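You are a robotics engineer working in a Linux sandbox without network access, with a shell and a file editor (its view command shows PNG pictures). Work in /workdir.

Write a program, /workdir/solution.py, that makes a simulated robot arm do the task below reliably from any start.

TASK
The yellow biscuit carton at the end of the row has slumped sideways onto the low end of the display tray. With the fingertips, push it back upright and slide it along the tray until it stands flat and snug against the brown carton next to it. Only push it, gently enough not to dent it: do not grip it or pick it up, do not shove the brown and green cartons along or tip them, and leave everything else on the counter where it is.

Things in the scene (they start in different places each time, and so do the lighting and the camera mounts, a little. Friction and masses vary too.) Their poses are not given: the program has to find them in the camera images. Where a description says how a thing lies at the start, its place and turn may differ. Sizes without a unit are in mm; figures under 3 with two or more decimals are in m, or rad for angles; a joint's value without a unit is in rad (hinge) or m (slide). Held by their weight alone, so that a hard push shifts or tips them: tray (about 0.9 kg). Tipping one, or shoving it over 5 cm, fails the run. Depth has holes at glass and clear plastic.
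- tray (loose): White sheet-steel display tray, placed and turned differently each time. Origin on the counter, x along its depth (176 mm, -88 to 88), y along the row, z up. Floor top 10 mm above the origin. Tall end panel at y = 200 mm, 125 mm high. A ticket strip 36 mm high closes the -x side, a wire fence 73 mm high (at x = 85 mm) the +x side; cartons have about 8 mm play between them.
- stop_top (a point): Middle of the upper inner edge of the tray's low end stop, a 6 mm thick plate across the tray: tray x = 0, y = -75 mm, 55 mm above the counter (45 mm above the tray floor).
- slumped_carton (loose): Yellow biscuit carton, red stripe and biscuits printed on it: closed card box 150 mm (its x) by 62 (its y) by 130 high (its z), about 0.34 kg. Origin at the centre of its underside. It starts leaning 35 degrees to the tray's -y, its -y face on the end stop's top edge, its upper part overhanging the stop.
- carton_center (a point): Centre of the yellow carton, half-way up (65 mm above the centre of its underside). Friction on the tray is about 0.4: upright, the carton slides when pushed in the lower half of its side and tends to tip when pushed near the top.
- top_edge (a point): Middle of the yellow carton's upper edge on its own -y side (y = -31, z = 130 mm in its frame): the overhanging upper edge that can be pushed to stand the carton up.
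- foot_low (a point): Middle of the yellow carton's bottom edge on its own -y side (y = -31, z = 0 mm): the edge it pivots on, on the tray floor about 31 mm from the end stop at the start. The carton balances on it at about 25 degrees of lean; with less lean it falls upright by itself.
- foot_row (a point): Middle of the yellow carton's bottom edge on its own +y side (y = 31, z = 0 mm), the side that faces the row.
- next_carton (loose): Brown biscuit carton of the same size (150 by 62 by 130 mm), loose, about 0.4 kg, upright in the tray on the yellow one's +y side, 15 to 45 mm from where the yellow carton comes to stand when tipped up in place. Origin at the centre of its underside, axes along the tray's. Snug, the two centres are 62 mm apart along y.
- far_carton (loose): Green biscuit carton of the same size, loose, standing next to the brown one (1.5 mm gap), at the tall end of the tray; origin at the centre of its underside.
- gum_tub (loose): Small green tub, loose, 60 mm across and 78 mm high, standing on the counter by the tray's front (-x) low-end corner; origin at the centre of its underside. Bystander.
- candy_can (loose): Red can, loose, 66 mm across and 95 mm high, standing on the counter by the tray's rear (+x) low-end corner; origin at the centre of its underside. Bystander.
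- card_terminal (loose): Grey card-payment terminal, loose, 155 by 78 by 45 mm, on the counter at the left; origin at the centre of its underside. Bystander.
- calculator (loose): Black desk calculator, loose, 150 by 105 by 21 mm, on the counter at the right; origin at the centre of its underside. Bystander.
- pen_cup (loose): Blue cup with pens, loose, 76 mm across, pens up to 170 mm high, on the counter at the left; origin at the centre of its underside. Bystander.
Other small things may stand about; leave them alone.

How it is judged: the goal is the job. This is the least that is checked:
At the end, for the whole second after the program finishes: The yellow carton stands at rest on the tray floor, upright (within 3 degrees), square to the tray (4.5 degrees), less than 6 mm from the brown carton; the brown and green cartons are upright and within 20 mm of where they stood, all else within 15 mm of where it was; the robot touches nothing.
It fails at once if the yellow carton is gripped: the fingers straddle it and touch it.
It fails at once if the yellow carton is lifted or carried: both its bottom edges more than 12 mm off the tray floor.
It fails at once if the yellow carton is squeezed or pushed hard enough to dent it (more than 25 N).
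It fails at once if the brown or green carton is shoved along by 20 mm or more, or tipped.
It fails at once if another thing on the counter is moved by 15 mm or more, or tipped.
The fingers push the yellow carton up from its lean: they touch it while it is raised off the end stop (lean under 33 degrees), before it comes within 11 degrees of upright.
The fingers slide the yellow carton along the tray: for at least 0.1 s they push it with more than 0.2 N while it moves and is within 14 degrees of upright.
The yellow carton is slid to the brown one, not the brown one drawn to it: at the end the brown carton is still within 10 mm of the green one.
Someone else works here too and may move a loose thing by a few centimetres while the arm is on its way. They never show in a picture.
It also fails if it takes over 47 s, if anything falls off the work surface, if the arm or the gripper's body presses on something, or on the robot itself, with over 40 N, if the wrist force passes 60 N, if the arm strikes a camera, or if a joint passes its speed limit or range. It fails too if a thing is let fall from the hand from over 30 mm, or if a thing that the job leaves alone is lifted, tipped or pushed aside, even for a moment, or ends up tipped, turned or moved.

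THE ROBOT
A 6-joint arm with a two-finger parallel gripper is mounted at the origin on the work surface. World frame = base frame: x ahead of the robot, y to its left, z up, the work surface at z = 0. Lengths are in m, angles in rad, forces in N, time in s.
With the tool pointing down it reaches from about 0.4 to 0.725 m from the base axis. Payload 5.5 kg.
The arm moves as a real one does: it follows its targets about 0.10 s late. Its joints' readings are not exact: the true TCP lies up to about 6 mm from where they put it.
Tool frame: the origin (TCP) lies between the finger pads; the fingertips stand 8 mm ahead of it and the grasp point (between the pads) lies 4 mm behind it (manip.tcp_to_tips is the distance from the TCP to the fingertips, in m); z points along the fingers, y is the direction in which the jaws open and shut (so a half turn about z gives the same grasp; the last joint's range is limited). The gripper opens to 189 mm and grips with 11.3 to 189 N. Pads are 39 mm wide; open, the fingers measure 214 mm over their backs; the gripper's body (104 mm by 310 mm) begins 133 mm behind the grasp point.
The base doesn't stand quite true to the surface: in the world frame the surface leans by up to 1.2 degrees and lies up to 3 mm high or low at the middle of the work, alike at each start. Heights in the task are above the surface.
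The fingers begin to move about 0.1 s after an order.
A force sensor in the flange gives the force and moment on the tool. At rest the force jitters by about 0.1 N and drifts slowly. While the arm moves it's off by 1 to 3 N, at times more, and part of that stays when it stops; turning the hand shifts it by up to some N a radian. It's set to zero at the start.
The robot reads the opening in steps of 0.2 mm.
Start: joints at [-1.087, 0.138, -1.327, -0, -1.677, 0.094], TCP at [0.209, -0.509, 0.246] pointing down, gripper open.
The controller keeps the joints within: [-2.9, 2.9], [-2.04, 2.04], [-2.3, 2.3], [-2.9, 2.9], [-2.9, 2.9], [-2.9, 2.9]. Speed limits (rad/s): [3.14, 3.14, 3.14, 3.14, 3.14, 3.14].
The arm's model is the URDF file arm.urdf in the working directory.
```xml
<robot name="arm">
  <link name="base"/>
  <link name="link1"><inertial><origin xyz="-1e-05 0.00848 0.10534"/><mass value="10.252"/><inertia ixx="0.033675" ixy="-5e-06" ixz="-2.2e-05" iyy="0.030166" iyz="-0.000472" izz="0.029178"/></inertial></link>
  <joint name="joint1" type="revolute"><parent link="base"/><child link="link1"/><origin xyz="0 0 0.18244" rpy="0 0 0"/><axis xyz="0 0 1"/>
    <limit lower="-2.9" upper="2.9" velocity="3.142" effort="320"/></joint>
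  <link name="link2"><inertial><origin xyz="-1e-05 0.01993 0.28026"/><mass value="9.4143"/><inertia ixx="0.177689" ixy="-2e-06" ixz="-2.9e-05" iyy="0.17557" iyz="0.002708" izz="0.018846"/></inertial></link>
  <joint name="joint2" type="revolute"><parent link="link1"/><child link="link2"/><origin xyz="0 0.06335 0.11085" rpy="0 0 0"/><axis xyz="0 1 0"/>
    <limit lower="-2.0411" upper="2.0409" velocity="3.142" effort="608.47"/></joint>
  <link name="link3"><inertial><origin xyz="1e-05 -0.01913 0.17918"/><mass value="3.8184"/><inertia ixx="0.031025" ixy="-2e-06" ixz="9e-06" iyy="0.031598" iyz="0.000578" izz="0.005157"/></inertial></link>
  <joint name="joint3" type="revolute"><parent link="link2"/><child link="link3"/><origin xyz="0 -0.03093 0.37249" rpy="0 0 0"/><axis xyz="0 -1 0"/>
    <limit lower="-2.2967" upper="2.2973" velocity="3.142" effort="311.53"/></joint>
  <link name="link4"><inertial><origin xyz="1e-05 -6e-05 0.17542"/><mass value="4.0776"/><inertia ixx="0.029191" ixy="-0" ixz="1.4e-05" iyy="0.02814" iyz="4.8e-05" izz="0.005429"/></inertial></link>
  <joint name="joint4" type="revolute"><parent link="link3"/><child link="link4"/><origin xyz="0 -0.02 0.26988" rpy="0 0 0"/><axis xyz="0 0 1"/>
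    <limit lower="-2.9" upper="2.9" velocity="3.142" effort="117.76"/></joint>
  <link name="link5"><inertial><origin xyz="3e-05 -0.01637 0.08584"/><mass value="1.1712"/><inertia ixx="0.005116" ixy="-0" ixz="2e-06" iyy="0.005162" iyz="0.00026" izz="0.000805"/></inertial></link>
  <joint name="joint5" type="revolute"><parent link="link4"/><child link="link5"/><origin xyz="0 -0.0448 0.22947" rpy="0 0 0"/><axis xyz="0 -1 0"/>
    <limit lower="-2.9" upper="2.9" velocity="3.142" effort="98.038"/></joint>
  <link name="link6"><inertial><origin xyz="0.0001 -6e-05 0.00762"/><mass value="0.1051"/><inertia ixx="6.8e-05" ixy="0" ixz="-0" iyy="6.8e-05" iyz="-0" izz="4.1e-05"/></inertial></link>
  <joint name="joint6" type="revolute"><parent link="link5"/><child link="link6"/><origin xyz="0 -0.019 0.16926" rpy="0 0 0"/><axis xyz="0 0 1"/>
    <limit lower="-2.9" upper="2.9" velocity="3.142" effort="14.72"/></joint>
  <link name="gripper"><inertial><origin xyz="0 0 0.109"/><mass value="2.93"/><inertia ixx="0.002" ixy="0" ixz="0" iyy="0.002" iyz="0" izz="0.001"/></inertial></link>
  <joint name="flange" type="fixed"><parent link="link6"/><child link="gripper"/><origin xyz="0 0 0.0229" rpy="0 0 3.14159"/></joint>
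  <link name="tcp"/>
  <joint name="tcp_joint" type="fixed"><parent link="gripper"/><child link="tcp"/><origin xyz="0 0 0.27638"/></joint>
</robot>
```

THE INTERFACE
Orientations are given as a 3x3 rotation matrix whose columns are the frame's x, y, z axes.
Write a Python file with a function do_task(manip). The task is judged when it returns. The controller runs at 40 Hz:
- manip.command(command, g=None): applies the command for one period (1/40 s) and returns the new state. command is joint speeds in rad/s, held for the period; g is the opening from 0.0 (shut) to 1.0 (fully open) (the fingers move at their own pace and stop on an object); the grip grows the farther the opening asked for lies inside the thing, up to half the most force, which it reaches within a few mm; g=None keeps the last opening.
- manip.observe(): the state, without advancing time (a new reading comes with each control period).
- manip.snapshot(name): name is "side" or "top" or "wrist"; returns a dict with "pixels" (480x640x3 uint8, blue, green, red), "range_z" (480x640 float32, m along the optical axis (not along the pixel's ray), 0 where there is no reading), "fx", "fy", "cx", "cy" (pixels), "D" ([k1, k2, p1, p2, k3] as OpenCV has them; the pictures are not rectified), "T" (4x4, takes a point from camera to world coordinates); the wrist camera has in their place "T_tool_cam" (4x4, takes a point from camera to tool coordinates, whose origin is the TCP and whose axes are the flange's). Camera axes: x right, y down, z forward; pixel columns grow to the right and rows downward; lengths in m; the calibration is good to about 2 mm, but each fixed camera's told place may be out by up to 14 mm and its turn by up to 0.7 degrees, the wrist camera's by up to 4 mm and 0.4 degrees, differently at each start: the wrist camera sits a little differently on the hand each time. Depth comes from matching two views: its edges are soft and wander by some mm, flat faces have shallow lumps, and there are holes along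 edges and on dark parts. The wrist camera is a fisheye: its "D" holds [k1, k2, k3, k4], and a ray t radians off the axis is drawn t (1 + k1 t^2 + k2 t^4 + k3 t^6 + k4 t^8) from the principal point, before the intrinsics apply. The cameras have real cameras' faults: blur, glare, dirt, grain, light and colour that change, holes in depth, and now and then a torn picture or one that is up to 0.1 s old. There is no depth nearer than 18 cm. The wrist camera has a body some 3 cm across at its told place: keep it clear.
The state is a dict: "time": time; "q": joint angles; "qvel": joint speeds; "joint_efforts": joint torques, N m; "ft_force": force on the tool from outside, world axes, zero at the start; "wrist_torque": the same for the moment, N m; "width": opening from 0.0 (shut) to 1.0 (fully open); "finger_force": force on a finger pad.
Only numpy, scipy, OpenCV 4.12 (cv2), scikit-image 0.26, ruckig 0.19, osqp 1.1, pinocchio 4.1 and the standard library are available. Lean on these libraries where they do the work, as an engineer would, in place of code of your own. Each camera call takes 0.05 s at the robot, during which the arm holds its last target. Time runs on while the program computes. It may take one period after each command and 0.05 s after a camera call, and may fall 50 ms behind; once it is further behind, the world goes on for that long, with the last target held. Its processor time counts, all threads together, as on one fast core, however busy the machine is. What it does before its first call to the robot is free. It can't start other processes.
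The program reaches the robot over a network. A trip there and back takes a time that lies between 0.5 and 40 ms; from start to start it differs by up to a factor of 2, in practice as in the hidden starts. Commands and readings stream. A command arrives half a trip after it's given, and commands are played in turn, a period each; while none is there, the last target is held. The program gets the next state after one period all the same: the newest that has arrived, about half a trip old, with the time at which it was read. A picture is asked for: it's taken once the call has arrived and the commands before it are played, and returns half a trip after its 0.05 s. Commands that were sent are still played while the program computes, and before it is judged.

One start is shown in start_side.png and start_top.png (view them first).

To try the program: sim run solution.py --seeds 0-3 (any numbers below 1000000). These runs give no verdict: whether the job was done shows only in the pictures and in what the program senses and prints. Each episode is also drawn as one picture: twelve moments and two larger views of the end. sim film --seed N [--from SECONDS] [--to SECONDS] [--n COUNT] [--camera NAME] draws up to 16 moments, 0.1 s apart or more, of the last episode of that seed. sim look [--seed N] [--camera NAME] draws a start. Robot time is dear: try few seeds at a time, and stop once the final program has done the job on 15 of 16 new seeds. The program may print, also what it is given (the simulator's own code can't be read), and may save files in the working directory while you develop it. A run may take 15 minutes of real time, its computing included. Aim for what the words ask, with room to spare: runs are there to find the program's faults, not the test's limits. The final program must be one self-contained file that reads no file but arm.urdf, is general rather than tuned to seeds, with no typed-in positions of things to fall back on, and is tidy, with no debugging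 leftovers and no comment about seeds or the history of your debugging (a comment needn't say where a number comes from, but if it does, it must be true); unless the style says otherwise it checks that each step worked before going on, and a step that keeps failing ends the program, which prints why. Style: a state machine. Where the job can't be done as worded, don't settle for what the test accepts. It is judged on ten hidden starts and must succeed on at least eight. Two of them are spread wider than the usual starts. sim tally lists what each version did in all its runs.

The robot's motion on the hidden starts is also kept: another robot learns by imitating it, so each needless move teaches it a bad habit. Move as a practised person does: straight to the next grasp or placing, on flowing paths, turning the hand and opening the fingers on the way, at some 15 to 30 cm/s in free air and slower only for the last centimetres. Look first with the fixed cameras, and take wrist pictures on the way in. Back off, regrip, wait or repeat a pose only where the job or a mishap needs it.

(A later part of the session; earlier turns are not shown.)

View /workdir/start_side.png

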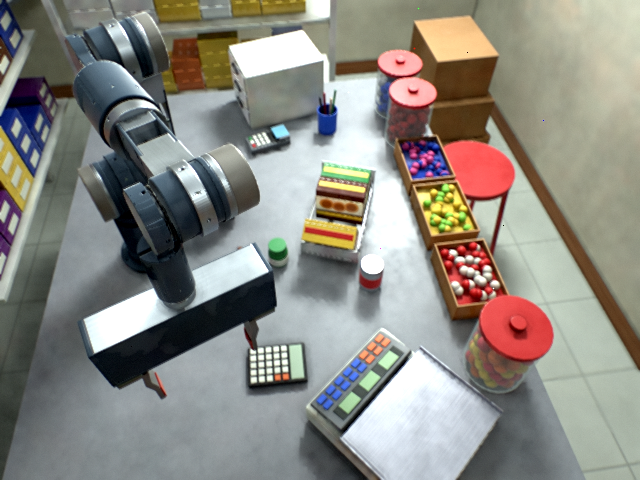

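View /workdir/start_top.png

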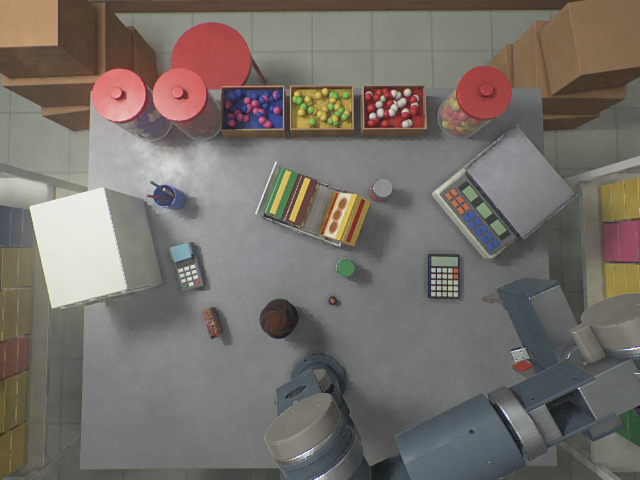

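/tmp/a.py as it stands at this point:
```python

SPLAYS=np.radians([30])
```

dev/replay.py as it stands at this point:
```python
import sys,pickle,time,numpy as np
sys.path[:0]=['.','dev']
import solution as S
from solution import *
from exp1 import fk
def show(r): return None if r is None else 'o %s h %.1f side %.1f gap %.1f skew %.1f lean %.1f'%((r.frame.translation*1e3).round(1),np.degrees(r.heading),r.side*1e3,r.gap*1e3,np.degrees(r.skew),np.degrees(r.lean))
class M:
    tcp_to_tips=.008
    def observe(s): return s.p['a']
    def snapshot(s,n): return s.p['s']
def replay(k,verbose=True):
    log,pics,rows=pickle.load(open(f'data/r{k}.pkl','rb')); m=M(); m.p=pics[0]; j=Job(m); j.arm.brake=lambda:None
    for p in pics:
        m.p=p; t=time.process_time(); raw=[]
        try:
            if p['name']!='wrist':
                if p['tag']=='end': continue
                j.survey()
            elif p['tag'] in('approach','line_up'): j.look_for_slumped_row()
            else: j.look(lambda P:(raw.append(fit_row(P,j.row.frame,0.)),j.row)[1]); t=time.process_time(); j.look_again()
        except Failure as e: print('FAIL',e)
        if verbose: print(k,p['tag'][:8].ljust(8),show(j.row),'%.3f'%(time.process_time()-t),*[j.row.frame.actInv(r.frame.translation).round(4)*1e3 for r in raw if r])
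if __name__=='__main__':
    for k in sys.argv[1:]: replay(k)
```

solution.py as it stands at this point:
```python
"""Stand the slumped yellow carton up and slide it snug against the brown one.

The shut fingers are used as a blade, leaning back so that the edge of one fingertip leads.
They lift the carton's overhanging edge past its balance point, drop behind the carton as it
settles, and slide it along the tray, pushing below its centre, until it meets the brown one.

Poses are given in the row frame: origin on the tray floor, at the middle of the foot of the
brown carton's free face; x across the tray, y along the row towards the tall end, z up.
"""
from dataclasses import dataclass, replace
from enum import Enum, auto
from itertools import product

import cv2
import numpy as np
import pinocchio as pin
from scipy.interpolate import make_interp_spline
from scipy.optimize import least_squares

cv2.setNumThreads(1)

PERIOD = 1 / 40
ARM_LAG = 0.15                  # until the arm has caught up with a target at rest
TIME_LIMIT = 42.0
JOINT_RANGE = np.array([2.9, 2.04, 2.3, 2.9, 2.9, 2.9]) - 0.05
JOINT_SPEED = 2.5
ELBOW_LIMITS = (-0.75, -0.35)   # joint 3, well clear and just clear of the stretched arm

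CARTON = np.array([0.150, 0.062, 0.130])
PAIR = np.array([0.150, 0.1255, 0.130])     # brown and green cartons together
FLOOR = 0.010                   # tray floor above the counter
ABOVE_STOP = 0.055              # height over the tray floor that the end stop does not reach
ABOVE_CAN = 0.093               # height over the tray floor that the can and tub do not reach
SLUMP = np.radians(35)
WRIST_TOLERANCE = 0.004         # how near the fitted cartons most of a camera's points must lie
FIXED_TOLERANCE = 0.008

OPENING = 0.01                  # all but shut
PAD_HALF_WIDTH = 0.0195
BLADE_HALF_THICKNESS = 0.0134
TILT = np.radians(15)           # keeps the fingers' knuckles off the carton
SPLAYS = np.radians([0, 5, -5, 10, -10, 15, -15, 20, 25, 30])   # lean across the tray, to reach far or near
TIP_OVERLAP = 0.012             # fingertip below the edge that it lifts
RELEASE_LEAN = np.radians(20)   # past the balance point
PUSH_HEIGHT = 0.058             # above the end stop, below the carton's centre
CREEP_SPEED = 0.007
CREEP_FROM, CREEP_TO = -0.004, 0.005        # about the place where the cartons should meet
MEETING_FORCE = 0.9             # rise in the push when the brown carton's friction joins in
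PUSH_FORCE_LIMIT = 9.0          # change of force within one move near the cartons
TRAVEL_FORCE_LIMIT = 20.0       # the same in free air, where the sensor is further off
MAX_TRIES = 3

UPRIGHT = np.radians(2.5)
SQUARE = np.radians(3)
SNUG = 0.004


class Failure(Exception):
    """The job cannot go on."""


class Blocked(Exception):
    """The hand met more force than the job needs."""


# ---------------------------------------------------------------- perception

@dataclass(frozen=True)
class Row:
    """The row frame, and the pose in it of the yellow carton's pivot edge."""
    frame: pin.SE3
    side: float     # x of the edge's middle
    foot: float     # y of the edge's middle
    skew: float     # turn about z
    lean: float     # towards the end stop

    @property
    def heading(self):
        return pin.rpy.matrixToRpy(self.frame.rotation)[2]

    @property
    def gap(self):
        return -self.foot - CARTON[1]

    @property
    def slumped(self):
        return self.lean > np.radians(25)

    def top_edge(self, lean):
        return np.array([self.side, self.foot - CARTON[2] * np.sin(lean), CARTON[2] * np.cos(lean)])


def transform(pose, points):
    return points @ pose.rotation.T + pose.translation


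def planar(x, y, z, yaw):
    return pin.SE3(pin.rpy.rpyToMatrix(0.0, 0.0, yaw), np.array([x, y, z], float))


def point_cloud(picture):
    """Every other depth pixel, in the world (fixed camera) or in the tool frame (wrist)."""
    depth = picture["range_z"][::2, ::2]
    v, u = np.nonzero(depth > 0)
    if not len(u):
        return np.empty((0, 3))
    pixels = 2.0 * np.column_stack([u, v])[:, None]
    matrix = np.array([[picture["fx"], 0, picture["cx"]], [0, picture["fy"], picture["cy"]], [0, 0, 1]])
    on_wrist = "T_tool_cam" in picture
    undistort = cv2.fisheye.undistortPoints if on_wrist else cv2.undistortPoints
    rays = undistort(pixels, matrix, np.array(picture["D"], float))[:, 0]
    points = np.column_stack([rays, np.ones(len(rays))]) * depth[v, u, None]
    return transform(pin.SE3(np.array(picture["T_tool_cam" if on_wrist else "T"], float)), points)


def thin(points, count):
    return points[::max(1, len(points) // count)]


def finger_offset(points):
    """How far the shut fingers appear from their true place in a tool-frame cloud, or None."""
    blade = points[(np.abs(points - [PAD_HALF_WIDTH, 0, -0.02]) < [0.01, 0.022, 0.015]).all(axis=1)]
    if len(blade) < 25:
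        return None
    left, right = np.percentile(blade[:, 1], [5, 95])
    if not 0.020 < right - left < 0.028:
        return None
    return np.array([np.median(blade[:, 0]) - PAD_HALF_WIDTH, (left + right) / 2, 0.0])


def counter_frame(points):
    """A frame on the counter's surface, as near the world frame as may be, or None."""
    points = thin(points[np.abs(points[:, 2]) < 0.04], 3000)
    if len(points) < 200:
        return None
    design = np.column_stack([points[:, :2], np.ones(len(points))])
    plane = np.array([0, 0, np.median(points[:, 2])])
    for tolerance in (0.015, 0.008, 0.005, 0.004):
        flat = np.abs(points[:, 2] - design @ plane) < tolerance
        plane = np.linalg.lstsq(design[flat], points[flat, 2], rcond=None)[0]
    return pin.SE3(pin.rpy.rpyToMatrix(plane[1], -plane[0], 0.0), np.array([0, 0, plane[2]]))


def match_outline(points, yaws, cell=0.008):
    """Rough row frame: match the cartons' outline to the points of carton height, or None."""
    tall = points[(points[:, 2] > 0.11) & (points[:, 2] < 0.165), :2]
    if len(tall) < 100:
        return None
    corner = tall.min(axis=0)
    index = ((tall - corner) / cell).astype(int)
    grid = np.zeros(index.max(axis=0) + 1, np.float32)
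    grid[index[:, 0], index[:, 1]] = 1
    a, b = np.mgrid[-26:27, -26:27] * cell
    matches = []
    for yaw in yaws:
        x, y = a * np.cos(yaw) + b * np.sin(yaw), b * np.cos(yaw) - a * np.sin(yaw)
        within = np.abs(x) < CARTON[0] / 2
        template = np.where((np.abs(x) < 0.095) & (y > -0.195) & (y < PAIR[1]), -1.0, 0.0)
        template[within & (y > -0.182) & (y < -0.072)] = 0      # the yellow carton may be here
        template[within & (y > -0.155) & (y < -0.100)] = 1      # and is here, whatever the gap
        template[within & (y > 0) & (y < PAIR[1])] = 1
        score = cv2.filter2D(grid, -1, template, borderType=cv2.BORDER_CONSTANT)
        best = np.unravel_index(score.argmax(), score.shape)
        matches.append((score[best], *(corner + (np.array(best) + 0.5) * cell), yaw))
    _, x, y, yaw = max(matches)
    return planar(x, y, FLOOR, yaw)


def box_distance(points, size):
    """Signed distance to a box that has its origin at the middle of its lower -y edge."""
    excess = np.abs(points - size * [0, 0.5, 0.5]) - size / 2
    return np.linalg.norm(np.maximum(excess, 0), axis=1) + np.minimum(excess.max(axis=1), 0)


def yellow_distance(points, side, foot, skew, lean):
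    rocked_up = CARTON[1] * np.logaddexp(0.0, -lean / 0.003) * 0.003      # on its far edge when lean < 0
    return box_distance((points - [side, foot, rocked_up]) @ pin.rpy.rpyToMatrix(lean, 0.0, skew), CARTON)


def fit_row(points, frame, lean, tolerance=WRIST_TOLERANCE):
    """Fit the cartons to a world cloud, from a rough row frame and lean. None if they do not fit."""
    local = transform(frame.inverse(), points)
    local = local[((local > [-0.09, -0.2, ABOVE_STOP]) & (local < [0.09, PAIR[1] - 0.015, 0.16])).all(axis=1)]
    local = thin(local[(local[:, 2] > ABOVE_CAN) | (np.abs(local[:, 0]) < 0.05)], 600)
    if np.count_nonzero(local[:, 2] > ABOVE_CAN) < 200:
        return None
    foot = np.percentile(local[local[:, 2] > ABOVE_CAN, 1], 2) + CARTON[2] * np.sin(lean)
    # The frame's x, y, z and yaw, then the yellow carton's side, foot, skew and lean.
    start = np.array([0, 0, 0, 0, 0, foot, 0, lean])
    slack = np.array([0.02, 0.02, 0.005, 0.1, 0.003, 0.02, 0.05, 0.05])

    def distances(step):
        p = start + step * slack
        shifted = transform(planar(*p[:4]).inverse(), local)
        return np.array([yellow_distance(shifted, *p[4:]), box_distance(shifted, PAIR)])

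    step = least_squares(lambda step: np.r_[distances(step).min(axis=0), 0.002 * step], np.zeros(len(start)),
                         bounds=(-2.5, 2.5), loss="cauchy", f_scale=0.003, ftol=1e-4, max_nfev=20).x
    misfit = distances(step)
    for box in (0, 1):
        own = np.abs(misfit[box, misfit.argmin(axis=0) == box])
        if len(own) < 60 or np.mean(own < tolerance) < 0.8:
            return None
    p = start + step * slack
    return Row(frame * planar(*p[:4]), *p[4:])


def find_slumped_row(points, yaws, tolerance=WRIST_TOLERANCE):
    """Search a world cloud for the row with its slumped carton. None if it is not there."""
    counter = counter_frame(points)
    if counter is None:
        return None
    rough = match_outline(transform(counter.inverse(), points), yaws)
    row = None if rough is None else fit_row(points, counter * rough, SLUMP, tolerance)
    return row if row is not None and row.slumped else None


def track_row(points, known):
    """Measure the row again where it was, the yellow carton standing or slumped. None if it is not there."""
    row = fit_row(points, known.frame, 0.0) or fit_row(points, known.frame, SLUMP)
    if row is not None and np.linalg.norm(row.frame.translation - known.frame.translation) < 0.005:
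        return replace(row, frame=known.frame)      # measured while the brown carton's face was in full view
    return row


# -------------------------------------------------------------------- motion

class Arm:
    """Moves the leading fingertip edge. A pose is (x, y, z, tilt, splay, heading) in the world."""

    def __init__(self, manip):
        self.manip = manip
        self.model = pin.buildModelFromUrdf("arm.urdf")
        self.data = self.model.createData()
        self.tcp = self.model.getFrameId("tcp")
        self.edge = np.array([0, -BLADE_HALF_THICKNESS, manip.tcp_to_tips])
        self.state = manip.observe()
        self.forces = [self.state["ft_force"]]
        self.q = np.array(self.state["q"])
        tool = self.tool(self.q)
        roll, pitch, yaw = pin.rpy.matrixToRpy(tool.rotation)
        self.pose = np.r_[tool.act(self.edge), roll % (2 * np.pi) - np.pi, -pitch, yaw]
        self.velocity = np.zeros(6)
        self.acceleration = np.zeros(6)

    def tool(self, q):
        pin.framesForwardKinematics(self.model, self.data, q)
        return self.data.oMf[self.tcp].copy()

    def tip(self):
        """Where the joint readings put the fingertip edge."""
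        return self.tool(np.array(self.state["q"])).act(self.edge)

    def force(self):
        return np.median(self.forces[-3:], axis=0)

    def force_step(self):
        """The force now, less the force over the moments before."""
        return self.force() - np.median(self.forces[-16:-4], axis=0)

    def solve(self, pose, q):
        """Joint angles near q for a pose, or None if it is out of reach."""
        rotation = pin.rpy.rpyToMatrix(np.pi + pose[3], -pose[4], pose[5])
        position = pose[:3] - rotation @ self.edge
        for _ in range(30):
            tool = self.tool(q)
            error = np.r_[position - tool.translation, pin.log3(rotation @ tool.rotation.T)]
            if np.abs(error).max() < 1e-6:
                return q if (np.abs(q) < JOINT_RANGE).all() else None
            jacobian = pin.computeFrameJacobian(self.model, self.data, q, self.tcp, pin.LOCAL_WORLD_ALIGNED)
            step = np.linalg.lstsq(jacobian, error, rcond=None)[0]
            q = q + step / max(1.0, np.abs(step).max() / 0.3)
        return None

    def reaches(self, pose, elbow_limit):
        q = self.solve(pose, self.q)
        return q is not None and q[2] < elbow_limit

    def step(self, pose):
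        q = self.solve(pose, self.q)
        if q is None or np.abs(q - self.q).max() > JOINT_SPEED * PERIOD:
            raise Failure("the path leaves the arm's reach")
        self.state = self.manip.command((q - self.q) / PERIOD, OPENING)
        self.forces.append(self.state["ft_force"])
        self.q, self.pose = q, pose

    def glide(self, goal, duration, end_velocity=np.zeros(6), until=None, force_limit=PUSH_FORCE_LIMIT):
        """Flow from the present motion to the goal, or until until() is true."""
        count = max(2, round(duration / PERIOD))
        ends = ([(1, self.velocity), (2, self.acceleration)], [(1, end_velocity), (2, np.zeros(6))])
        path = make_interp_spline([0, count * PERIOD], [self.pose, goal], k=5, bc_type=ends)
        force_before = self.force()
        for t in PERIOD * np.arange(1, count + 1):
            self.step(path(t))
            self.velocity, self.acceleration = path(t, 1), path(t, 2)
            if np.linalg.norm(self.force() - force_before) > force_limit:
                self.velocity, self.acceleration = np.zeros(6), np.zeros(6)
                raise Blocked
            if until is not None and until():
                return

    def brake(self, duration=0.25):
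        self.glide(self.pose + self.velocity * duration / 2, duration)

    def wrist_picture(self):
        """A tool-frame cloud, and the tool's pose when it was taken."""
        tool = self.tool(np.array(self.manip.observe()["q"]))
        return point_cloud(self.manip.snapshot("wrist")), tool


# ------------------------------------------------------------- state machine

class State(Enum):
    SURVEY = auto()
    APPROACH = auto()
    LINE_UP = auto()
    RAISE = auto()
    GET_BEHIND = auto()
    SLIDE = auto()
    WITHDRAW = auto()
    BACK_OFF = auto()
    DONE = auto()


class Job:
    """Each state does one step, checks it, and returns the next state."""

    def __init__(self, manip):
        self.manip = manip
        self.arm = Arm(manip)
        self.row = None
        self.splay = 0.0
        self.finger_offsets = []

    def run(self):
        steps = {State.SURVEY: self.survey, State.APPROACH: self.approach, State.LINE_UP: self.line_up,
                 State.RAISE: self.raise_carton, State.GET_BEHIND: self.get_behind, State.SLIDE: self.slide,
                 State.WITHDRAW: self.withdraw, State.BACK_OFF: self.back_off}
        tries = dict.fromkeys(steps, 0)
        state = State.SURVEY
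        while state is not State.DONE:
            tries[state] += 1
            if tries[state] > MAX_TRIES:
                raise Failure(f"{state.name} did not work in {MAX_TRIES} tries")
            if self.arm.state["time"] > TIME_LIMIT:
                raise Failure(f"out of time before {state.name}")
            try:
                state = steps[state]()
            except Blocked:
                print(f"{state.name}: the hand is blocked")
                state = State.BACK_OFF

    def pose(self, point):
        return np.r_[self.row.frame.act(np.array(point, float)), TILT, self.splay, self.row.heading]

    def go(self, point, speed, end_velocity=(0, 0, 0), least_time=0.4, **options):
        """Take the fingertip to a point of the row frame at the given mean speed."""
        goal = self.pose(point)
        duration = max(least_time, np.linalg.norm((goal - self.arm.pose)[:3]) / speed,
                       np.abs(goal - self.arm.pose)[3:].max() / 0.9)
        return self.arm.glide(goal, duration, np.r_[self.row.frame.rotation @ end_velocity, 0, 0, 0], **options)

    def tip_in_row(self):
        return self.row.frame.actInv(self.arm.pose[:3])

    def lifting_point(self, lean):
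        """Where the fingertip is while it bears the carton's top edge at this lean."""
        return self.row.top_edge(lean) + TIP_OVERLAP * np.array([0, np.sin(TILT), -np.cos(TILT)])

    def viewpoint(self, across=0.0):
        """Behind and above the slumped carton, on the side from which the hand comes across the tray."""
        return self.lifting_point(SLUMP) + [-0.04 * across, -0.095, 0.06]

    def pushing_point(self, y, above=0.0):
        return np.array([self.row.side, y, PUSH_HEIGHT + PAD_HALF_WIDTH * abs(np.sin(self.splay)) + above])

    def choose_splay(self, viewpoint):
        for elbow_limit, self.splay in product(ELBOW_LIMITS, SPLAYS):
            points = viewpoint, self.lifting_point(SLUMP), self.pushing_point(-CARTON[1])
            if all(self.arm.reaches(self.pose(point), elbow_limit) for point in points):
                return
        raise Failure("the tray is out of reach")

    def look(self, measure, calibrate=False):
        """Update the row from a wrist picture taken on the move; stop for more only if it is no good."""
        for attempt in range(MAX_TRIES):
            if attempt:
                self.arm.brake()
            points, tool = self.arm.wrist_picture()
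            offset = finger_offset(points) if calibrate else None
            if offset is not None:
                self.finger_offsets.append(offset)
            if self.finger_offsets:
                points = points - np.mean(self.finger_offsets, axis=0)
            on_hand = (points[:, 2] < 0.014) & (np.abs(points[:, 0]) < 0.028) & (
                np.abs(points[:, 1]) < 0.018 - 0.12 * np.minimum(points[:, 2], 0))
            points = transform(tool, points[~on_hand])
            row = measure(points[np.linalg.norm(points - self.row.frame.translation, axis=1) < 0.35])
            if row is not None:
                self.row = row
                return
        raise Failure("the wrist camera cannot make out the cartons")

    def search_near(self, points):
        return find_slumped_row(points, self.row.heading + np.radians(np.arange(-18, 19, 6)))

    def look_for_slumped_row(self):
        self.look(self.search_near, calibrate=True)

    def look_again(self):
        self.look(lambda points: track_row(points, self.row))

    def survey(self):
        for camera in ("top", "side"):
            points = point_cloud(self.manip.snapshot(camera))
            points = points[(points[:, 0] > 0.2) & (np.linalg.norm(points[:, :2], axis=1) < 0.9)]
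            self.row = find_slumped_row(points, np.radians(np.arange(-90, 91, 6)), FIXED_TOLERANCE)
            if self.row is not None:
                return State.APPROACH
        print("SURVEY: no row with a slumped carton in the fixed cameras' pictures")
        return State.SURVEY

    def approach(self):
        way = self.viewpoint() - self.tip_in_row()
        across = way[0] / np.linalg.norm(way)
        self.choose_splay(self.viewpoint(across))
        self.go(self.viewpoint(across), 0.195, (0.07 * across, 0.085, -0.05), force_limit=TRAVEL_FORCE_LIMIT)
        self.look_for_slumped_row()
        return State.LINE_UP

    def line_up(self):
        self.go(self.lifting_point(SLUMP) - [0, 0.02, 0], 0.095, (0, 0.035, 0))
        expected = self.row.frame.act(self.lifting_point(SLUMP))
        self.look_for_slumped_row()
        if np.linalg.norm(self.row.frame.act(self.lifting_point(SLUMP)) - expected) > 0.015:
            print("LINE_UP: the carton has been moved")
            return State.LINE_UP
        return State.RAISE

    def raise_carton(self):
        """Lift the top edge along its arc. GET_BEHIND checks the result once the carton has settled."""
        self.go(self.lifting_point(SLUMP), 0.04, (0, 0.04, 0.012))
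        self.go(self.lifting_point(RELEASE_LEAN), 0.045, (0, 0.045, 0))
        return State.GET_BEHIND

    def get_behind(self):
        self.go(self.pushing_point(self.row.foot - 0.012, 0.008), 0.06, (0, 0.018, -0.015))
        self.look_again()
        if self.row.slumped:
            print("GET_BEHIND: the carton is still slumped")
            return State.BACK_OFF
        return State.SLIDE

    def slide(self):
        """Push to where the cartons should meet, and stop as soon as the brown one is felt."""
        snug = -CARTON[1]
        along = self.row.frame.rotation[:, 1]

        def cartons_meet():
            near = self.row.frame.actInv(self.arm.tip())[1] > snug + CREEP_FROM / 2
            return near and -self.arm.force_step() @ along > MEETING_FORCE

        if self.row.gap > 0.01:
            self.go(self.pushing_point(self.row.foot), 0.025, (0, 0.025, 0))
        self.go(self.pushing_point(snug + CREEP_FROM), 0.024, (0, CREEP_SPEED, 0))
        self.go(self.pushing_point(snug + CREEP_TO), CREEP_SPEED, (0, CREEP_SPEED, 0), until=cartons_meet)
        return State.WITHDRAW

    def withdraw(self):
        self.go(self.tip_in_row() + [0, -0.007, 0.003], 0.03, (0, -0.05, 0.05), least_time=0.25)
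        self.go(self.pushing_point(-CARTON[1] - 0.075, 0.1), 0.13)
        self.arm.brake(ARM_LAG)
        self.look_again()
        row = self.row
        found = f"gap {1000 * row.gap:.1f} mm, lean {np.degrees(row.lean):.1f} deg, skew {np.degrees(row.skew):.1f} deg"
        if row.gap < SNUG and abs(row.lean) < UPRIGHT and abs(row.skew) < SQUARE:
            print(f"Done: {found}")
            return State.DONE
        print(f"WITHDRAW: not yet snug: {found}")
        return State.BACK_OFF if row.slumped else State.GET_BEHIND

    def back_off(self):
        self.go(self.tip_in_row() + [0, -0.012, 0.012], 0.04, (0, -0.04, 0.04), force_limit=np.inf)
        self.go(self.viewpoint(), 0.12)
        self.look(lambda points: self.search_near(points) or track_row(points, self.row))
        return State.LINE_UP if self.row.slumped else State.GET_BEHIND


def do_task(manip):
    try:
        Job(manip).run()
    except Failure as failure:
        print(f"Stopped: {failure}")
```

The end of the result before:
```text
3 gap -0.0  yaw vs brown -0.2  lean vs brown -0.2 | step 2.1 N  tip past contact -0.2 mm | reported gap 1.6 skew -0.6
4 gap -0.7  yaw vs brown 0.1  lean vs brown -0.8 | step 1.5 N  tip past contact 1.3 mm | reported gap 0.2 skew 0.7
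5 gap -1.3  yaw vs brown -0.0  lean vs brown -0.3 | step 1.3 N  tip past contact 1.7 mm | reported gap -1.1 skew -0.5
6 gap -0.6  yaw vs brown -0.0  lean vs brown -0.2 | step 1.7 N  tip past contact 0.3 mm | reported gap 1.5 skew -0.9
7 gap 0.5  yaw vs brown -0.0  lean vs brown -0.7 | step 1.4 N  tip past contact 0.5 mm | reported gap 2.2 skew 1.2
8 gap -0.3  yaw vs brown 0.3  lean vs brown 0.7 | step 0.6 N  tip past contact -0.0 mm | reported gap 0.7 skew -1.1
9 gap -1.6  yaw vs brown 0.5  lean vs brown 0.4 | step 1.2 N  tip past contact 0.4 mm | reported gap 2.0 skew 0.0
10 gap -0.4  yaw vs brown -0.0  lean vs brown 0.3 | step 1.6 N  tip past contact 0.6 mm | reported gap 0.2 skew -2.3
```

```bash
cd /workdir; python - <<'E'
s=open('solution.py').read()
def R(a,b):
    global s
    assert a in s,a
    s=s.replace(a,b)
R('''    if row is not None and np.linalg.norm(row.frame.translation - known.frame.translation) < 0.005:
        return replace(row, frame=known.frame)      # measured while the brown carton's face was in full view
    return row
''','''    if row is None or np.linalg.norm(row.frame.translation - known.frame.translation) > 0.006:
        return row
    # The row has stayed put: keep the frame measured while the brown carton's face was in full view.
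    side, foot, _ = known.frame.actInv(row.frame.act(np.array([row.side, row.foot, 0.0])))
    return Row(known.frame, side, foot, row.skew + row.heading - known.heading, row.lean)
''')
R("import dataclass, replace","import dataclass")
R('''        self.look(self.search_near, calibrate=True)''','''        self.look(self.search_near, calibrate=True)''')
R('''    def look(self, measure, calibrate=False):
        """Update the row from a wrist picture taken on the move; stop for more only if it is no good."""''','''    def look(self, measure, calibrate=False):
        """Update the row from a wrist picture taken on the move; stop for more only if it is no good.

        With calibrate, the fingers in the picture also serve to correct the camera's place on the hand.
        """''')
R('''            on_hand = (points[:, 2] < 0.014) & (np.abs(points[:, 0]) < 0.028) & (
                np.abs(points[:, 1]) < 0.018 - 0.12 * np.minimum(points[:, 2], 0))
            points = transform(tool, points[~on_hand])''','''            points = transform(tool, without_fingers(points))''')
R('''def counter_frame(''','''def without_fingers(points):
    """A tool-frame cloud less the shut fingers, which thicken towards the hand."""
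    x, y, z = points.T
    return points[(z > 0.014) | (np.abs(x) > 0.028) | (np.abs(y) > 0.018 - 0.12 * np.minimum(z, 0))]


def counter_frame(''')
R('''def yellow_distance(points, side, foot, skew, lean):
    rocked_up = CARTON[1] * np.logaddexp(0.0, -lean / 0.003) * 0.003      # on its far edge when lean < 0
''','''def yellow_distance(points, side, foot, skew, lean):
    """Signed distance to the yellow carton. At a negative lean it rocks up on its other bottom edge."""
    rocked_up = CARTON[1] * 0.003 * np.logaddexp(0.0, -lean / 0.003)      # a smooth max(0, -lean)
''')
R('''    def go(self, point, speed, end_velocity=(0, 0, 0), least_time=0.4, **options):''','''    def go(self, point, speed, end_velocity=(0, 0, 0), least_time=0.4, **options):''')
R("        return self.arm.glide(goal","        self.arm.glide(goal")
R(".max() / 0.9)",".max() / TURN_SPEED)")
R("JOINT_SPEED = 2.5\n","JOINT_SPEED = 2.5\nTURN_SPEED = 0.9                # of the hand, mean over a move\n")
R('''"""Every other depth pixel,''','''"""The depth of every other row and column as points,''')
open('solution.py','w').write(s)
E
OMP_NUM_THREADS=1 python dev/replay.py 3 4 5 6 7 8 9 10 | grep -E 'withdraw|get_be|FAIL'; cat solution.py; awk 'length>120' solution.py
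```

```text
3 get_behi o [564.6  90.7   7.6] h -19.1 side 2.0 gap 36.5 skew 0.3 lean -0.5 0.022 [-0.8 -0.3 -0.3]
3 withdraw o [564.6  90.7   7.6] h -19.1 side 1.4 gap 0.6 skew -0.0 lean -0.4 0.027 [ 0.3  1.  -0.8]
4 get_behi o [540.4  28.9  12.2] h 3.3 side -3.3 gap 17.7 skew 0.3 lean 0.1 0.021 [ 0.  -0.  -0.6]
4 withdraw o [540.4  28.9  12.2] h 3.3 side -2.8 gap -0.3 skew 0.3 lean -0.3 0.027 [-0.7  0.5 -0.4]
5 get_behi o [649.7  60.8   9.2] h -10.1 side -0.8 gap 45.1 skew 0.0 lean -2.3 0.021 [-0.4  0.4 -0.3]
5 withdraw o [649.7  60.8   9.2] h -10.1 side -1.3 gap -1.0 skew -0.2 lean -0.2 0.021 [-0.6 -0.1 -0.2]
6 get_behi o [445.1  95.6  11.1] h -6.0 side 3.0 gap 18.9 skew 0.0 lean -0.4 0.021 [ 1.3 -0.3 -0.8]
6 withdraw o [445.1  95.6  11.1] h -6.0 side 3.3 gap -0.2 skew 0.2 lean -0.3 0.023 [-0.   1.6 -0.6]
7 get_behi o [653.  128.9   8.2] h -12.6 side 0.9 gap 30.9 skew -0.0 lean -0.1 0.020 [ 2.1 -0.7 -0.1]
7 withdraw o [653.  128.9   8.2] h -12.6 side -3.7 gap 1.0 skew 0.3 lean -0.5 0.020 [ 0.4  1.1 -0.8]
8 get_behi o [567.4 261.6   5.4] h 12.8 side 4.5 gap 30.4 skew -0.1 lean -1.3 0.023 [ 1.  -0.4  0.1]
8 withdraw o [567.4 261.6   5.4] h 12.8 side 2.7 gap 7.1 skew -0.6 lean -0.2 0.031 [-2.  -0.5 -0.6]
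8 get_behi o [567.4 261.6   5.4] h 12.8 side 3.4 gap 8.1 skew -0.1 lean -0.3 0.026 [-0.8 -1.  -0.2]
8 withdraw o [567.4 261.6   5.4] h 12.8 side 3.4 gap 0.2 skew 0.2 lean -0.1 0.027 [-1.6  0.8 -0.5]
9 get_behi o [669.2 -25.7   9.1] h -19.3 side -1.6 gap 30.9 skew -0.3 lean 3.6 0.024 [ 0.4 -0.1 -0.9]
9 withdraw o [669.2 -25.7   9.1] h -19.3 side -3.8 gap -0.7 skew 0.6 lean -0.4 0.042 [-3.5  2.6 -0.7]
10 get_behi o [446.6  94.9  11.1] h -5.8 side 3.1 gap 18.7 skew -0.2 lean -0.7 0.034 [ 0.9 -2.4 -0.6]
10 withdraw o [446.6  94.9  11.1] h -5.8 side 3.6 gap 0.2 skew 0.0 lean -0.4 0.024 [ 1.7 -0.1 -0.6]
"""Stand the slumped yellow carton up and slide it snug against the brown one.

The shut fingers are used as a blade, leaning back so that the edge of one fingertip leads.
They lift the carton's overhanging edge past its balance point, drop behind the carton as it
settles, and slide it along the tray, pushing below its centre, until it meets the brown one.

Poses are given in the row frame: origin on the tray floor, at the middle of the foot of the
brown carton's free face; x across the tray, y along the row towards the tall end, z up.
"""
from dataclasses import dataclass
from enum import Enum, auto
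from itertools import product

import cv2
import numpy as np
import pinocchio as pin
from scipy.interpolate import make_interp_spline
from scipy.optimize import least_squares

cv2.setNumThreads(1)

PERIOD = 1 / 40
ARM_LAG = 0.15                  # until the arm has caught up with a target at rest
TIME_LIMIT = 42.0
JOINT_RANGE = np.array([2.9, 2.04, 2.3, 2.9, 2.9, 2.9]) - 0.05
JOINT_SPEED = 2.5
TURN_SPEED = 0.9                # of the hand, mean over a move
ELBOW_LIMITS = (-0.75, -0.35)   # joint 3, well clear and just clear of the stretched arm

CARTON = np.array([0.150, 0.062, 0.130])
PAIR = np.array([0.150, 0.1255, 0.130])     # brown and green cartons together
FLOOR = 0.010                   # tray floor above the counter
ABOVE_STOP = 0.055              # height over the tray floor that the end stop does not reach
ABOVE_CAN = 0.093               # height over the tray floor that the can and tub do not reach
SLUMP = np.radians(35)
WRIST_TOLERANCE = 0.004         # how near the fitted cartons most of a camera's points must lie
FIXED_TOLERANCE = 0.008

OPENING = 0.01                  # all but shut
PAD_HALF_WIDTH = 0.0195
BLADE_HALF_THICKNESS = 0.0134
TILT = np.radians(15)           # keeps the fingers' knuckles off the carton
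SPLAYS = np.radians([0, 5, -5, 10, -10, 15, -15, 20, 25, 30])   # lean across the tray, to reach far or near
TIP_OVERLAP = 0.012             # fingertip below the edge that it lifts
RELEASE_LEAN = np.radians(20)   # past the balance point
PUSH_HEIGHT = 0.058             # above the end stop, below the carton's centre
CREEP_SPEED = 0.007
CREEP_FROM, CREEP_TO = -0.004, 0.005        # about the place where the cartons should meet
MEETING_FORCE = 0.9             # rise in the push when the brown carton's friction joins in
PUSH_FORCE_LIMIT = 9.0          # change of force within one move near the cartons
TRAVEL_FORCE_LIMIT = 20.0       # the same in free air, where the sensor is further off
MAX_TRIES = 3

UPRIGHT = np.radians(2.5)
SQUARE = np.radians(3)
SNUG = 0.004


class Failure(Exception):
    """The job cannot go on."""


class Blocked(Exception):
    """The hand met more force than the job needs."""


# ---------------------------------------------------------------- perception

@dataclass(frozen=True)
class Row:
    """The row frame, and the pose in it of the yellow carton's pivot edge."""
    frame: pin.SE3
    side: float     # x of the edge's middle
    foot: float     # y of the edge's middle
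    skew: float     # turn about z
    lean: float     # towards the end stop

    @property
    def heading(self):
        return pin.rpy.matrixToRpy(self.frame.rotation)[2]

    @property
    def gap(self):
        return -self.foot - CARTON[1]

    @property
    def slumped(self):
        return self.lean > np.radians(25)

    def top_edge(self, lean):
        return np.array([self.side, self.foot - CARTON[2] * np.sin(lean), CARTON[2] * np.cos(lean)])


def transform(pose, points):
    return points @ pose.rotation.T + pose.translation


def planar(x, y, z, yaw):
    return pin.SE3(pin.rpy.rpyToMatrix(0.0, 0.0, yaw), np.array([x, y, z], float))


def point_cloud(picture):
    """The depth of every other row and column as points, in the world (fixed camera) or in the tool frame (wrist)."""
    depth = picture["range_z"][::2, ::2]
    v, u = np.nonzero(depth > 0)
    if not len(u):
        return np.empty((0, 3))
    pixels = 2.0 * np.column_stack([u, v])[:, None]
    matrix = np.array([[picture["fx"], 0, picture["cx"]], [0, picture["fy"], picture["cy"]], [0, 0, 1]])
    on_wrist = "T_tool_cam" in picture
    undistort = cv2.fisheye.undistortPoints if on_wrist else cv2.undistortPoints
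    rays = undistort(pixels, matrix, np.array(picture["D"], float))[:, 0]
    points = np.column_stack([rays, np.ones(len(rays))]) * depth[v, u, None]
    return transform(pin.SE3(np.array(picture["T_tool_cam" if on_wrist else "T"], float)), points)


def thin(points, count):
    return points[::max(1, len(points) // count)]


def finger_offset(points):
    """How far the shut fingers appear from their true place in a tool-frame cloud, or None."""
    blade = points[(np.abs(points - [PAD_HALF_WIDTH, 0, -0.02]) < [0.01, 0.022, 0.015]).all(axis=1)]
    if len(blade) < 25:
        return None
    left, right = np.percentile(blade[:, 1], [5, 95])
    if not 0.020 < right - left < 0.028:
        return None
    return np.array([np.median(blade[:, 0]) - PAD_HALF_WIDTH, (left + right) / 2, 0.0])


def without_fingers(points):
    """A tool-frame cloud less the shut fingers, which thicken towards the hand."""
    x, y, z = points.T
    return points[(z > 0.014) | (np.abs(x) > 0.028) | (np.abs(y) > 0.018 - 0.12 * np.minimum(z, 0))]


def counter_frame(points):
    """A frame on the counter's surface, as near the world frame as may be, or None."""
    points = thin(points[np.abs(points[:, 2]) < 0.04], 3000)
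    if len(points) < 200:
        return None
    design = np.column_stack([points[:, :2], np.ones(len(points))])
    plane = np.array([0, 0, np.median(points[:, 2])])
    for tolerance in (0.015, 0.008, 0.005, 0.004):
        flat = np.abs(points[:, 2] - design @ plane) < tolerance
        plane = np.linalg.lstsq(design[flat], points[flat, 2], rcond=None)[0]
    return pin.SE3(pin.rpy.rpyToMatrix(plane[1], -plane[0], 0.0), np.array([0, 0, plane[2]]))


def match_outline(points, yaws, cell=0.008):
    """Rough row frame: match the cartons' outline to the points of carton height, or None."""
    tall = points[(points[:, 2] > 0.11) & (points[:, 2] < 0.165), :2]
    if len(tall) < 100:
        return None
    corner = tall.min(axis=0)
    index = ((tall - corner) / cell).astype(int)
    grid = np.zeros(index.max(axis=0) + 1, np.float32)
    grid[index[:, 0], index[:, 1]] = 1
    a, b = np.mgrid[-26:27, -26:27] * cell
    matches = []
    for yaw in yaws:
        x, y = a * np.cos(yaw) + b * np.sin(yaw), b * np.cos(yaw) - a * np.sin(yaw)
        within = np.abs(x) < CARTON[0] / 2
        template = np.where((np.abs(x) < 0.095) & (y > -0.195) & (y < PAIR[1]), -1.0, 0.0)
        template[within & (y > -0.182) & (y < -0.072)] = 0      # the yellow carton may be here
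        template[within & (y > -0.155) & (y < -0.100)] = 1      # and is here, whatever the gap
        template[within & (y > 0) & (y < PAIR[1])] = 1
        score = cv2.filter2D(grid, -1, template, borderType=cv2.BORDER_CONSTANT)
        best = np.unravel_index(score.argmax(), score.shape)
        matches.append((score[best], *(corner + (np.array(best) + 0.5) * cell), yaw))
    _, x, y, yaw = max(matches)
    return planar(x, y, FLOOR, yaw)


def box_distance(points, size):
    """Signed distance to a box that has its origin at the middle of its lower -y edge."""
    excess = np.abs(points - size * [0, 0.5, 0.5]) - size / 2
    return np.linalg.norm(np.maximum(excess, 0), axis=1) + np.minimum(excess.max(axis=1), 0)


def yellow_distance(points, side, foot, skew, lean):
    """Signed distance to the yellow carton. At a negative lean it rocks up on its other bottom edge."""
    rocked_up = CARTON[1] * 0.003 * np.logaddexp(0.0, -lean / 0.003)      # a smooth max(0, -lean)
    return box_distance((points - [side, foot, rocked_up]) @ pin.rpy.rpyToMatrix(lean, 0.0, skew), CARTON)


def fit_row(points, frame, lean, tolerance=WRIST_TOLERANCE):
    """Fit the cartons to a world cloud, from a rough row frame and lean. None if they do not fit."""
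    local = transform(frame.inverse(), points)
    local = local[((local > [-0.09, -0.2, ABOVE_STOP]) & (local < [0.09, PAIR[1] - 0.015, 0.16])).all(axis=1)]
    local = thin(local[(local[:, 2] > ABOVE_CAN) | (np.abs(local[:, 0]) < 0.05)], 600)
    if np.count_nonzero(local[:, 2] > ABOVE_CAN) < 200:
        return None
    foot = np.percentile(local[local[:, 2] > ABOVE_CAN, 1], 2) + CARTON[2] * np.sin(lean)
    # The frame's x, y, z and yaw, then the yellow carton's side, foot, skew and lean.
    start = np.array([0, 0, 0, 0, 0, foot, 0, lean])
    slack = np.array([0.02, 0.02, 0.005, 0.1, 0.003, 0.02, 0.05, 0.05])

    def distances(step):
        p = start + step * slack
        shifted = transform(planar(*p[:4]).inverse(), local)
        return np.array([yellow_distance(shifted, *p[4:]), box_distance(shifted, PAIR)])

    step = least_squares(lambda step: np.r_[distances(step).min(axis=0), 0.002 * step], np.zeros(len(start)),
                         bounds=(-2.5, 2.5), loss="cauchy", f_scale=0.003, ftol=1e-4, max_nfev=20).x
    misfit = distances(step)
    for box in (0, 1):
        own = np.abs(misfit[box, misfit.argmin(axis=0) == box])
        if len(own) < 60 or np.mean(own < tolerance) < 0.8:
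            return None
    p = start + step * slack
    return Row(frame * planar(*p[:4]), *p[4:])


def find_slumped_row(points, yaws, tolerance=WRIST_TOLERANCE):
    """Search a world cloud for the row with its slumped carton. None if it is not there."""
    counter = counter_frame(points)
    if counter is None:
        return None
    rough = match_outline(transform(counter.inverse(), points), yaws)
    row = None if rough is None else fit_row(points, counter * rough, SLUMP, tolerance)
    return row if row is not None and row.slumped else None


def track_row(points, known):
    """Measure the row again where it was, the yellow carton standing or slumped. None if it is not there."""
    row = fit_row(points, known.frame, 0.0) or fit_row(points, known.frame, SLUMP)
    if row is None or np.linalg.norm(row.frame.translation - known.frame.translation) > 0.006:
        return row
    # The row has stayed put: keep the frame measured while the brown carton's face was in full view.
    side, foot, _ = known.frame.actInv(row.frame.act(np.array([row.side, row.foot, 0.0])))
    return Row(known.frame, side, foot, row.skew + row.heading - known.heading, row.lean)


# -------------------------------------------------------------------- motion

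class Arm:
    """Moves the leading fingertip edge. A pose is (x, y, z, tilt, splay, heading) in the world."""

    def __init__(self, manip):
        self.manip = manip
        self.model = pin.buildModelFromUrdf("arm.urdf")
        self.data = self.model.createData()
        self.tcp = self.model.getFrameId("tcp")
        self.edge = np.array([0, -BLADE_HALF_THICKNESS, manip.tcp_to_tips])
        self.state = manip.observe()
        self.forces = [self.state["ft_force"]]
        self.q = np.array(self.state["q"])
        tool = self.tool(self.q)
        roll, pitch, yaw = pin.rpy.matrixToRpy(tool.rotation)
        self.pose = np.r_[tool.act(self.edge), roll % (2 * np.pi) - np.pi, -pitch, yaw]
        self.velocity = np.zeros(6)
        self.acceleration = np.zeros(6)

    def tool(self, q):
        pin.framesForwardKinematics(self.model, self.data, q)
        return self.data.oMf[self.tcp].copy()

    def tip(self):
        """Where the joint readings put the fingertip edge."""
        return self.tool(np.array(self.state["q"])).act(self.edge)

    def force(self):
        return np.median(self.forces[-3:], axis=0)

    def force_step(self):
        """The force now, less the force over the moments before."""
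        return self.force() - np.median(self.forces[-16:-4], axis=0)

    def solve(self, pose, q):
        """Joint angles near q for a pose, or None if it is out of reach."""
        rotation = pin.rpy.rpyToMatrix(np.pi + pose[3], -pose[4], pose[5])
        position = pose[:3] - rotation @ self.edge
        for _ in range(30):
            tool = self.tool(q)
            error = np.r_[position - tool.translation, pin.log3(rotation @ tool.rotation.T)]
            if np.abs(error).max() < 1e-6:
                return q if (np.abs(q) < JOINT_RANGE).all() else None
            jacobian = pin.computeFrameJacobian(self.model, self.data, q, self.tcp, pin.LOCAL_WORLD_ALIGNED)
            step = np.linalg.lstsq(jacobian, error, rcond=None)[0]
            q = q + step / max(1.0, np.abs(step).max() / 0.3)
        return None

    def reaches(self, pose, elbow_limit):
        q = self.solve(pose, self.q)
        return q is not None and q[2] < elbow_limit

    def step(self, pose):
        q = self.solve(pose, self.q)
        if q is None or np.abs(q - self.q).max() > JOINT_SPEED * PERIOD:
            raise Failure("the path leaves the arm's reach")
        self.state = self.manip.command((q - self.q) / PERIOD, OPENING)
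        self.forces.append(self.state["ft_force"])
        self.q, self.pose = q, pose

    def glide(self, goal, duration, end_velocity=np.zeros(6), until=None, force_limit=PUSH_FORCE_LIMIT):
        """Flow from the present motion to the goal, or until until() is true."""
        count = max(2, round(duration / PERIOD))
        ends = ([(1, self.velocity), (2, self.acceleration)], [(1, end_velocity), (2, np.zeros(6))])
        path = make_interp_spline([0, count * PERIOD], [self.pose, goal], k=5, bc_type=ends)
        force_before = self.force()
        for t in PERIOD * np.arange(1, count + 1):
            self.step(path(t))
            self.velocity, self.acceleration = path(t, 1), path(t, 2)
            if np.linalg.norm(self.force() - force_before) > force_limit:
                self.velocity, self.acceleration = np.zeros(6), np.zeros(6)
                raise Blocked
            if until is not None and until():
                return

    def brake(self, duration=0.25):
        self.glide(self.pose + self.velocity * duration / 2, duration)

    def wrist_picture(self):
        """A tool-frame cloud, and the tool's pose when it was taken."""
        tool = self.tool(np.array(self.manip.observe()["q"]))
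        return point_cloud(self.manip.snapshot("wrist")), tool


# ------------------------------------------------------------- state machine

class State(Enum):
    SURVEY = auto()
    APPROACH = auto()
    LINE_UP = auto()
    RAISE = auto()
    GET_BEHIND = auto()
    SLIDE = auto()
    WITHDRAW = auto()
    BACK_OFF = auto()
    DONE = auto()


class Job:
    """Each state does one step, checks it, and returns the next state."""

    def __init__(self, manip):
        self.manip = manip
        self.arm = Arm(manip)
        self.row = None
        self.splay = 0.0
        self.finger_offsets = []

    def run(self):
        steps = {State.SURVEY: self.survey, State.APPROACH: self.approach, State.LINE_UP: self.line_up,
                 State.RAISE: self.raise_carton, State.GET_BEHIND: self.get_behind, State.SLIDE: self.slide,
                 State.WITHDRAW: self.withdraw, State.BACK_OFF: self.back_off}
        tries = dict.fromkeys(steps, 0)
        state = State.SURVEY
        while state is not State.DONE:
            tries[state] += 1
            if tries[state] > MAX_TRIES:
                raise Failure(f"{state.name} did not work in {MAX_TRIES} tries")
            if self.arm.state["time"] > TIME_LIMIT:
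                raise Failure(f"out of time before {state.name}")
            try:
                state = steps[state]()
            except Blocked:
                print(f"{state.name}: the hand is blocked")
                state = State.BACK_OFF

    def pose(self, point):
        return np.r_[self.row.frame.act(np.array(point, float)), TILT, self.splay, self.row.heading]

    def go(self, point, speed, end_velocity=(0, 0, 0), least_time=0.4, **options):
        """Take the fingertip to a point of the row frame at the given mean speed."""
        goal = self.pose(point)
        duration = max(least_time, np.linalg.norm((goal - self.arm.pose)[:3]) / speed,
                       np.abs(goal - self.arm.pose)[3:].max() / TURN_SPEED)
        self.arm.glide(goal, duration, np.r_[self.row.frame.rotation @ end_velocity, 0, 0, 0], **options)

    def tip_in_row(self):
        return self.row.frame.actInv(self.arm.pose[:3])

    def lifting_point(self, lean):
        """Where the fingertip is while it bears the carton's top edge at this lean."""
        return self.row.top_edge(lean) + TIP_OVERLAP * np.array([0, np.sin(TILT), -np.cos(TILT)])

    def viewpoint(self, across=0.0):
        """Behind and above the slumped carton, on the side from which the hand comes across the tray."""
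        return self.lifting_point(SLUMP) + [-0.04 * across, -0.095, 0.06]

    def pushing_point(self, y, above=0.0):
        return np.array([self.row.side, y, PUSH_HEIGHT + PAD_HALF_WIDTH * abs(np.sin(self.splay)) + above])

    def choose_splay(self, viewpoint):
        for elbow_limit, self.splay in product(ELBOW_LIMITS, SPLAYS):
            points = viewpoint, self.lifting_point(SLUMP), self.pushing_point(-CARTON[1])
            if all(self.arm.reaches(self.pose(point), elbow_limit) for point in points):
                return
        raise Failure("the tray is out of reach")

    def look(self, measure, calibrate=False):
        """Update the row from a wrist picture taken on the move; stop for more only if it is no good.

        With calibrate, the fingers in the picture also serve to correct the camera's place on the hand.
        """
        for attempt in range(MAX_TRIES):
            if attempt:
                self.arm.brake()
            points, tool = self.arm.wrist_picture()
            offset = finger_offset(points) if calibrate else None
            if offset is not None:
                self.finger_offsets.append(offset)
            if self.finger_offsets:
                points = points - np.mean(self.finger_offsets, axis=0)
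            points = transform(tool, without_fingers(points))
            row = measure(points[np.linalg.norm(points - self.row.frame.translation, axis=1) < 0.35])
            if row is not None:
                self.row = row
                return
        raise Failure("the wrist camera cannot make out the cartons")

    def search_near(self, points):
        return find_slumped_row(points, self.row.heading + np.radians(np.arange(-18, 19, 6)))

    def look_for_slumped_row(self):
        self.look(self.search_near, calibrate=True)

    def look_again(self):
        self.look(lambda points: track_row(points, self.row))

    def survey(self):
        for camera in ("top", "side"):
            points = point_cloud(self.manip.snapshot(camera))
            points = points[(points[:, 0] > 0.2) & (np.linalg.norm(points[:, :2], axis=1) < 0.9)]
            self.row = find_slumped_row(points, np.radians(np.arange(-90, 91, 6)), FIXED_TOLERANCE)
            if self.row is not None:
                return State.APPROACH
        print("SURVEY: no row with a slumped carton in the fixed cameras' pictures")
        return State.SURVEY

    def approach(self):
        way = self.viewpoint() - self.tip_in_row()
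        across = way[0] / np.linalg.norm(way)
        self.choose_splay(self.viewpoint(across))
        self.go(self.viewpoint(across), 0.195, (0.07 * across, 0.085, -0.05), force_limit=TRAVEL_FORCE_LIMIT)
        self.look_for_slumped_row()
        return State.LINE_UP

    def line_up(self):
        self.go(self.lifting_point(SLUMP) - [0, 0.02, 0], 0.095, (0, 0.035, 0))
        expected = self.row.frame.act(self.lifting_point(SLUMP))
        self.look_for_slumped_row()
        if np.linalg.norm(self.row.frame.act(self.lifting_point(SLUMP)) - expected) > 0.015:
            print("LINE_UP: the carton has been moved")
            return State.LINE_UP
        return State.RAISE

    def raise_carton(self):
        """Lift the top edge along its arc. GET_BEHIND checks the result once the carton has settled."""
        self.go(self.lifting_point(SLUMP), 0.04, (0, 0.04, 0.012))
        self.go(self.lifting_point(RELEASE_LEAN), 0.045, (0, 0.045, 0))
        return State.GET_BEHIND

    def get_behind(self):
        self.go(self.pushing_point(self.row.foot - 0.012, 0.008), 0.06, (0, 0.018, -0.015))
        self.look_again()
        if self.row.slumped:
            print("GET_BEHIND: the carton is still slumped")
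            return State.BACK_OFF
        return State.SLIDE

    def slide(self):
        """Push to where the cartons should meet, and stop as soon as the brown one is felt."""
        snug = -CARTON[1]
        along = self.row.frame.rotation[:, 1]

        def cartons_meet():
            near = self.row.frame.actInv(self.arm.tip())[1] > snug + CREEP_FROM / 2
            return near and -self.arm.force_step() @ along > MEETING_FORCE

        if self.row.gap > 0.01:
            self.go(self.pushing_point(self.row.foot), 0.025, (0, 0.025, 0))
        self.go(self.pushing_point(snug + CREEP_FROM), 0.024, (0, CREEP_SPEED, 0))
        self.go(self.pushing_point(snug + CREEP_TO), CREEP_SPEED, (0, CREEP_SPEED, 0), until=cartons_meet)
        return State.WITHDRAW

    def withdraw(self):
        self.go(self.tip_in_row() + [0, -0.007, 0.003], 0.03, (0, -0.05, 0.05), least_time=0.25)
        self.go(self.pushing_point(-CARTON[1] - 0.075, 0.1), 0.13)
        self.arm.brake(ARM_LAG)
        self.look_again()
        row = self.row
        found = f"gap {1000 * row.gap:.1f} mm, lean {np.degrees(row.lean):.1f} deg, skew {np.degrees(row.skew):.1f} deg"
        if row.gap < SNUG and abs(row.lean) < UPRIGHT and abs(row.skew) < SQUARE:
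            print(f"Done: {found}")
            return State.DONE
        print(f"WITHDRAW: not yet snug: {found}")
        return State.BACK_OFF if row.slumped else State.GET_BEHIND

    def back_off(self):
        self.go(self.tip_in_row() + [0, -0.012, 0.012], 0.04, (0, -0.04, 0.04), force_limit=np.inf)
        self.go(self.viewpoint(), 0.12)
        self.look(lambda points: self.search_near(points) or track_row(points, self.row))
        return State.LINE_UP if self.row.slumped else State.GET_BEHIND


def do_task(manip):
    try:
        Job(manip).run()
    except Failure as failure:
        print(f"Stopped: {failure}")
```

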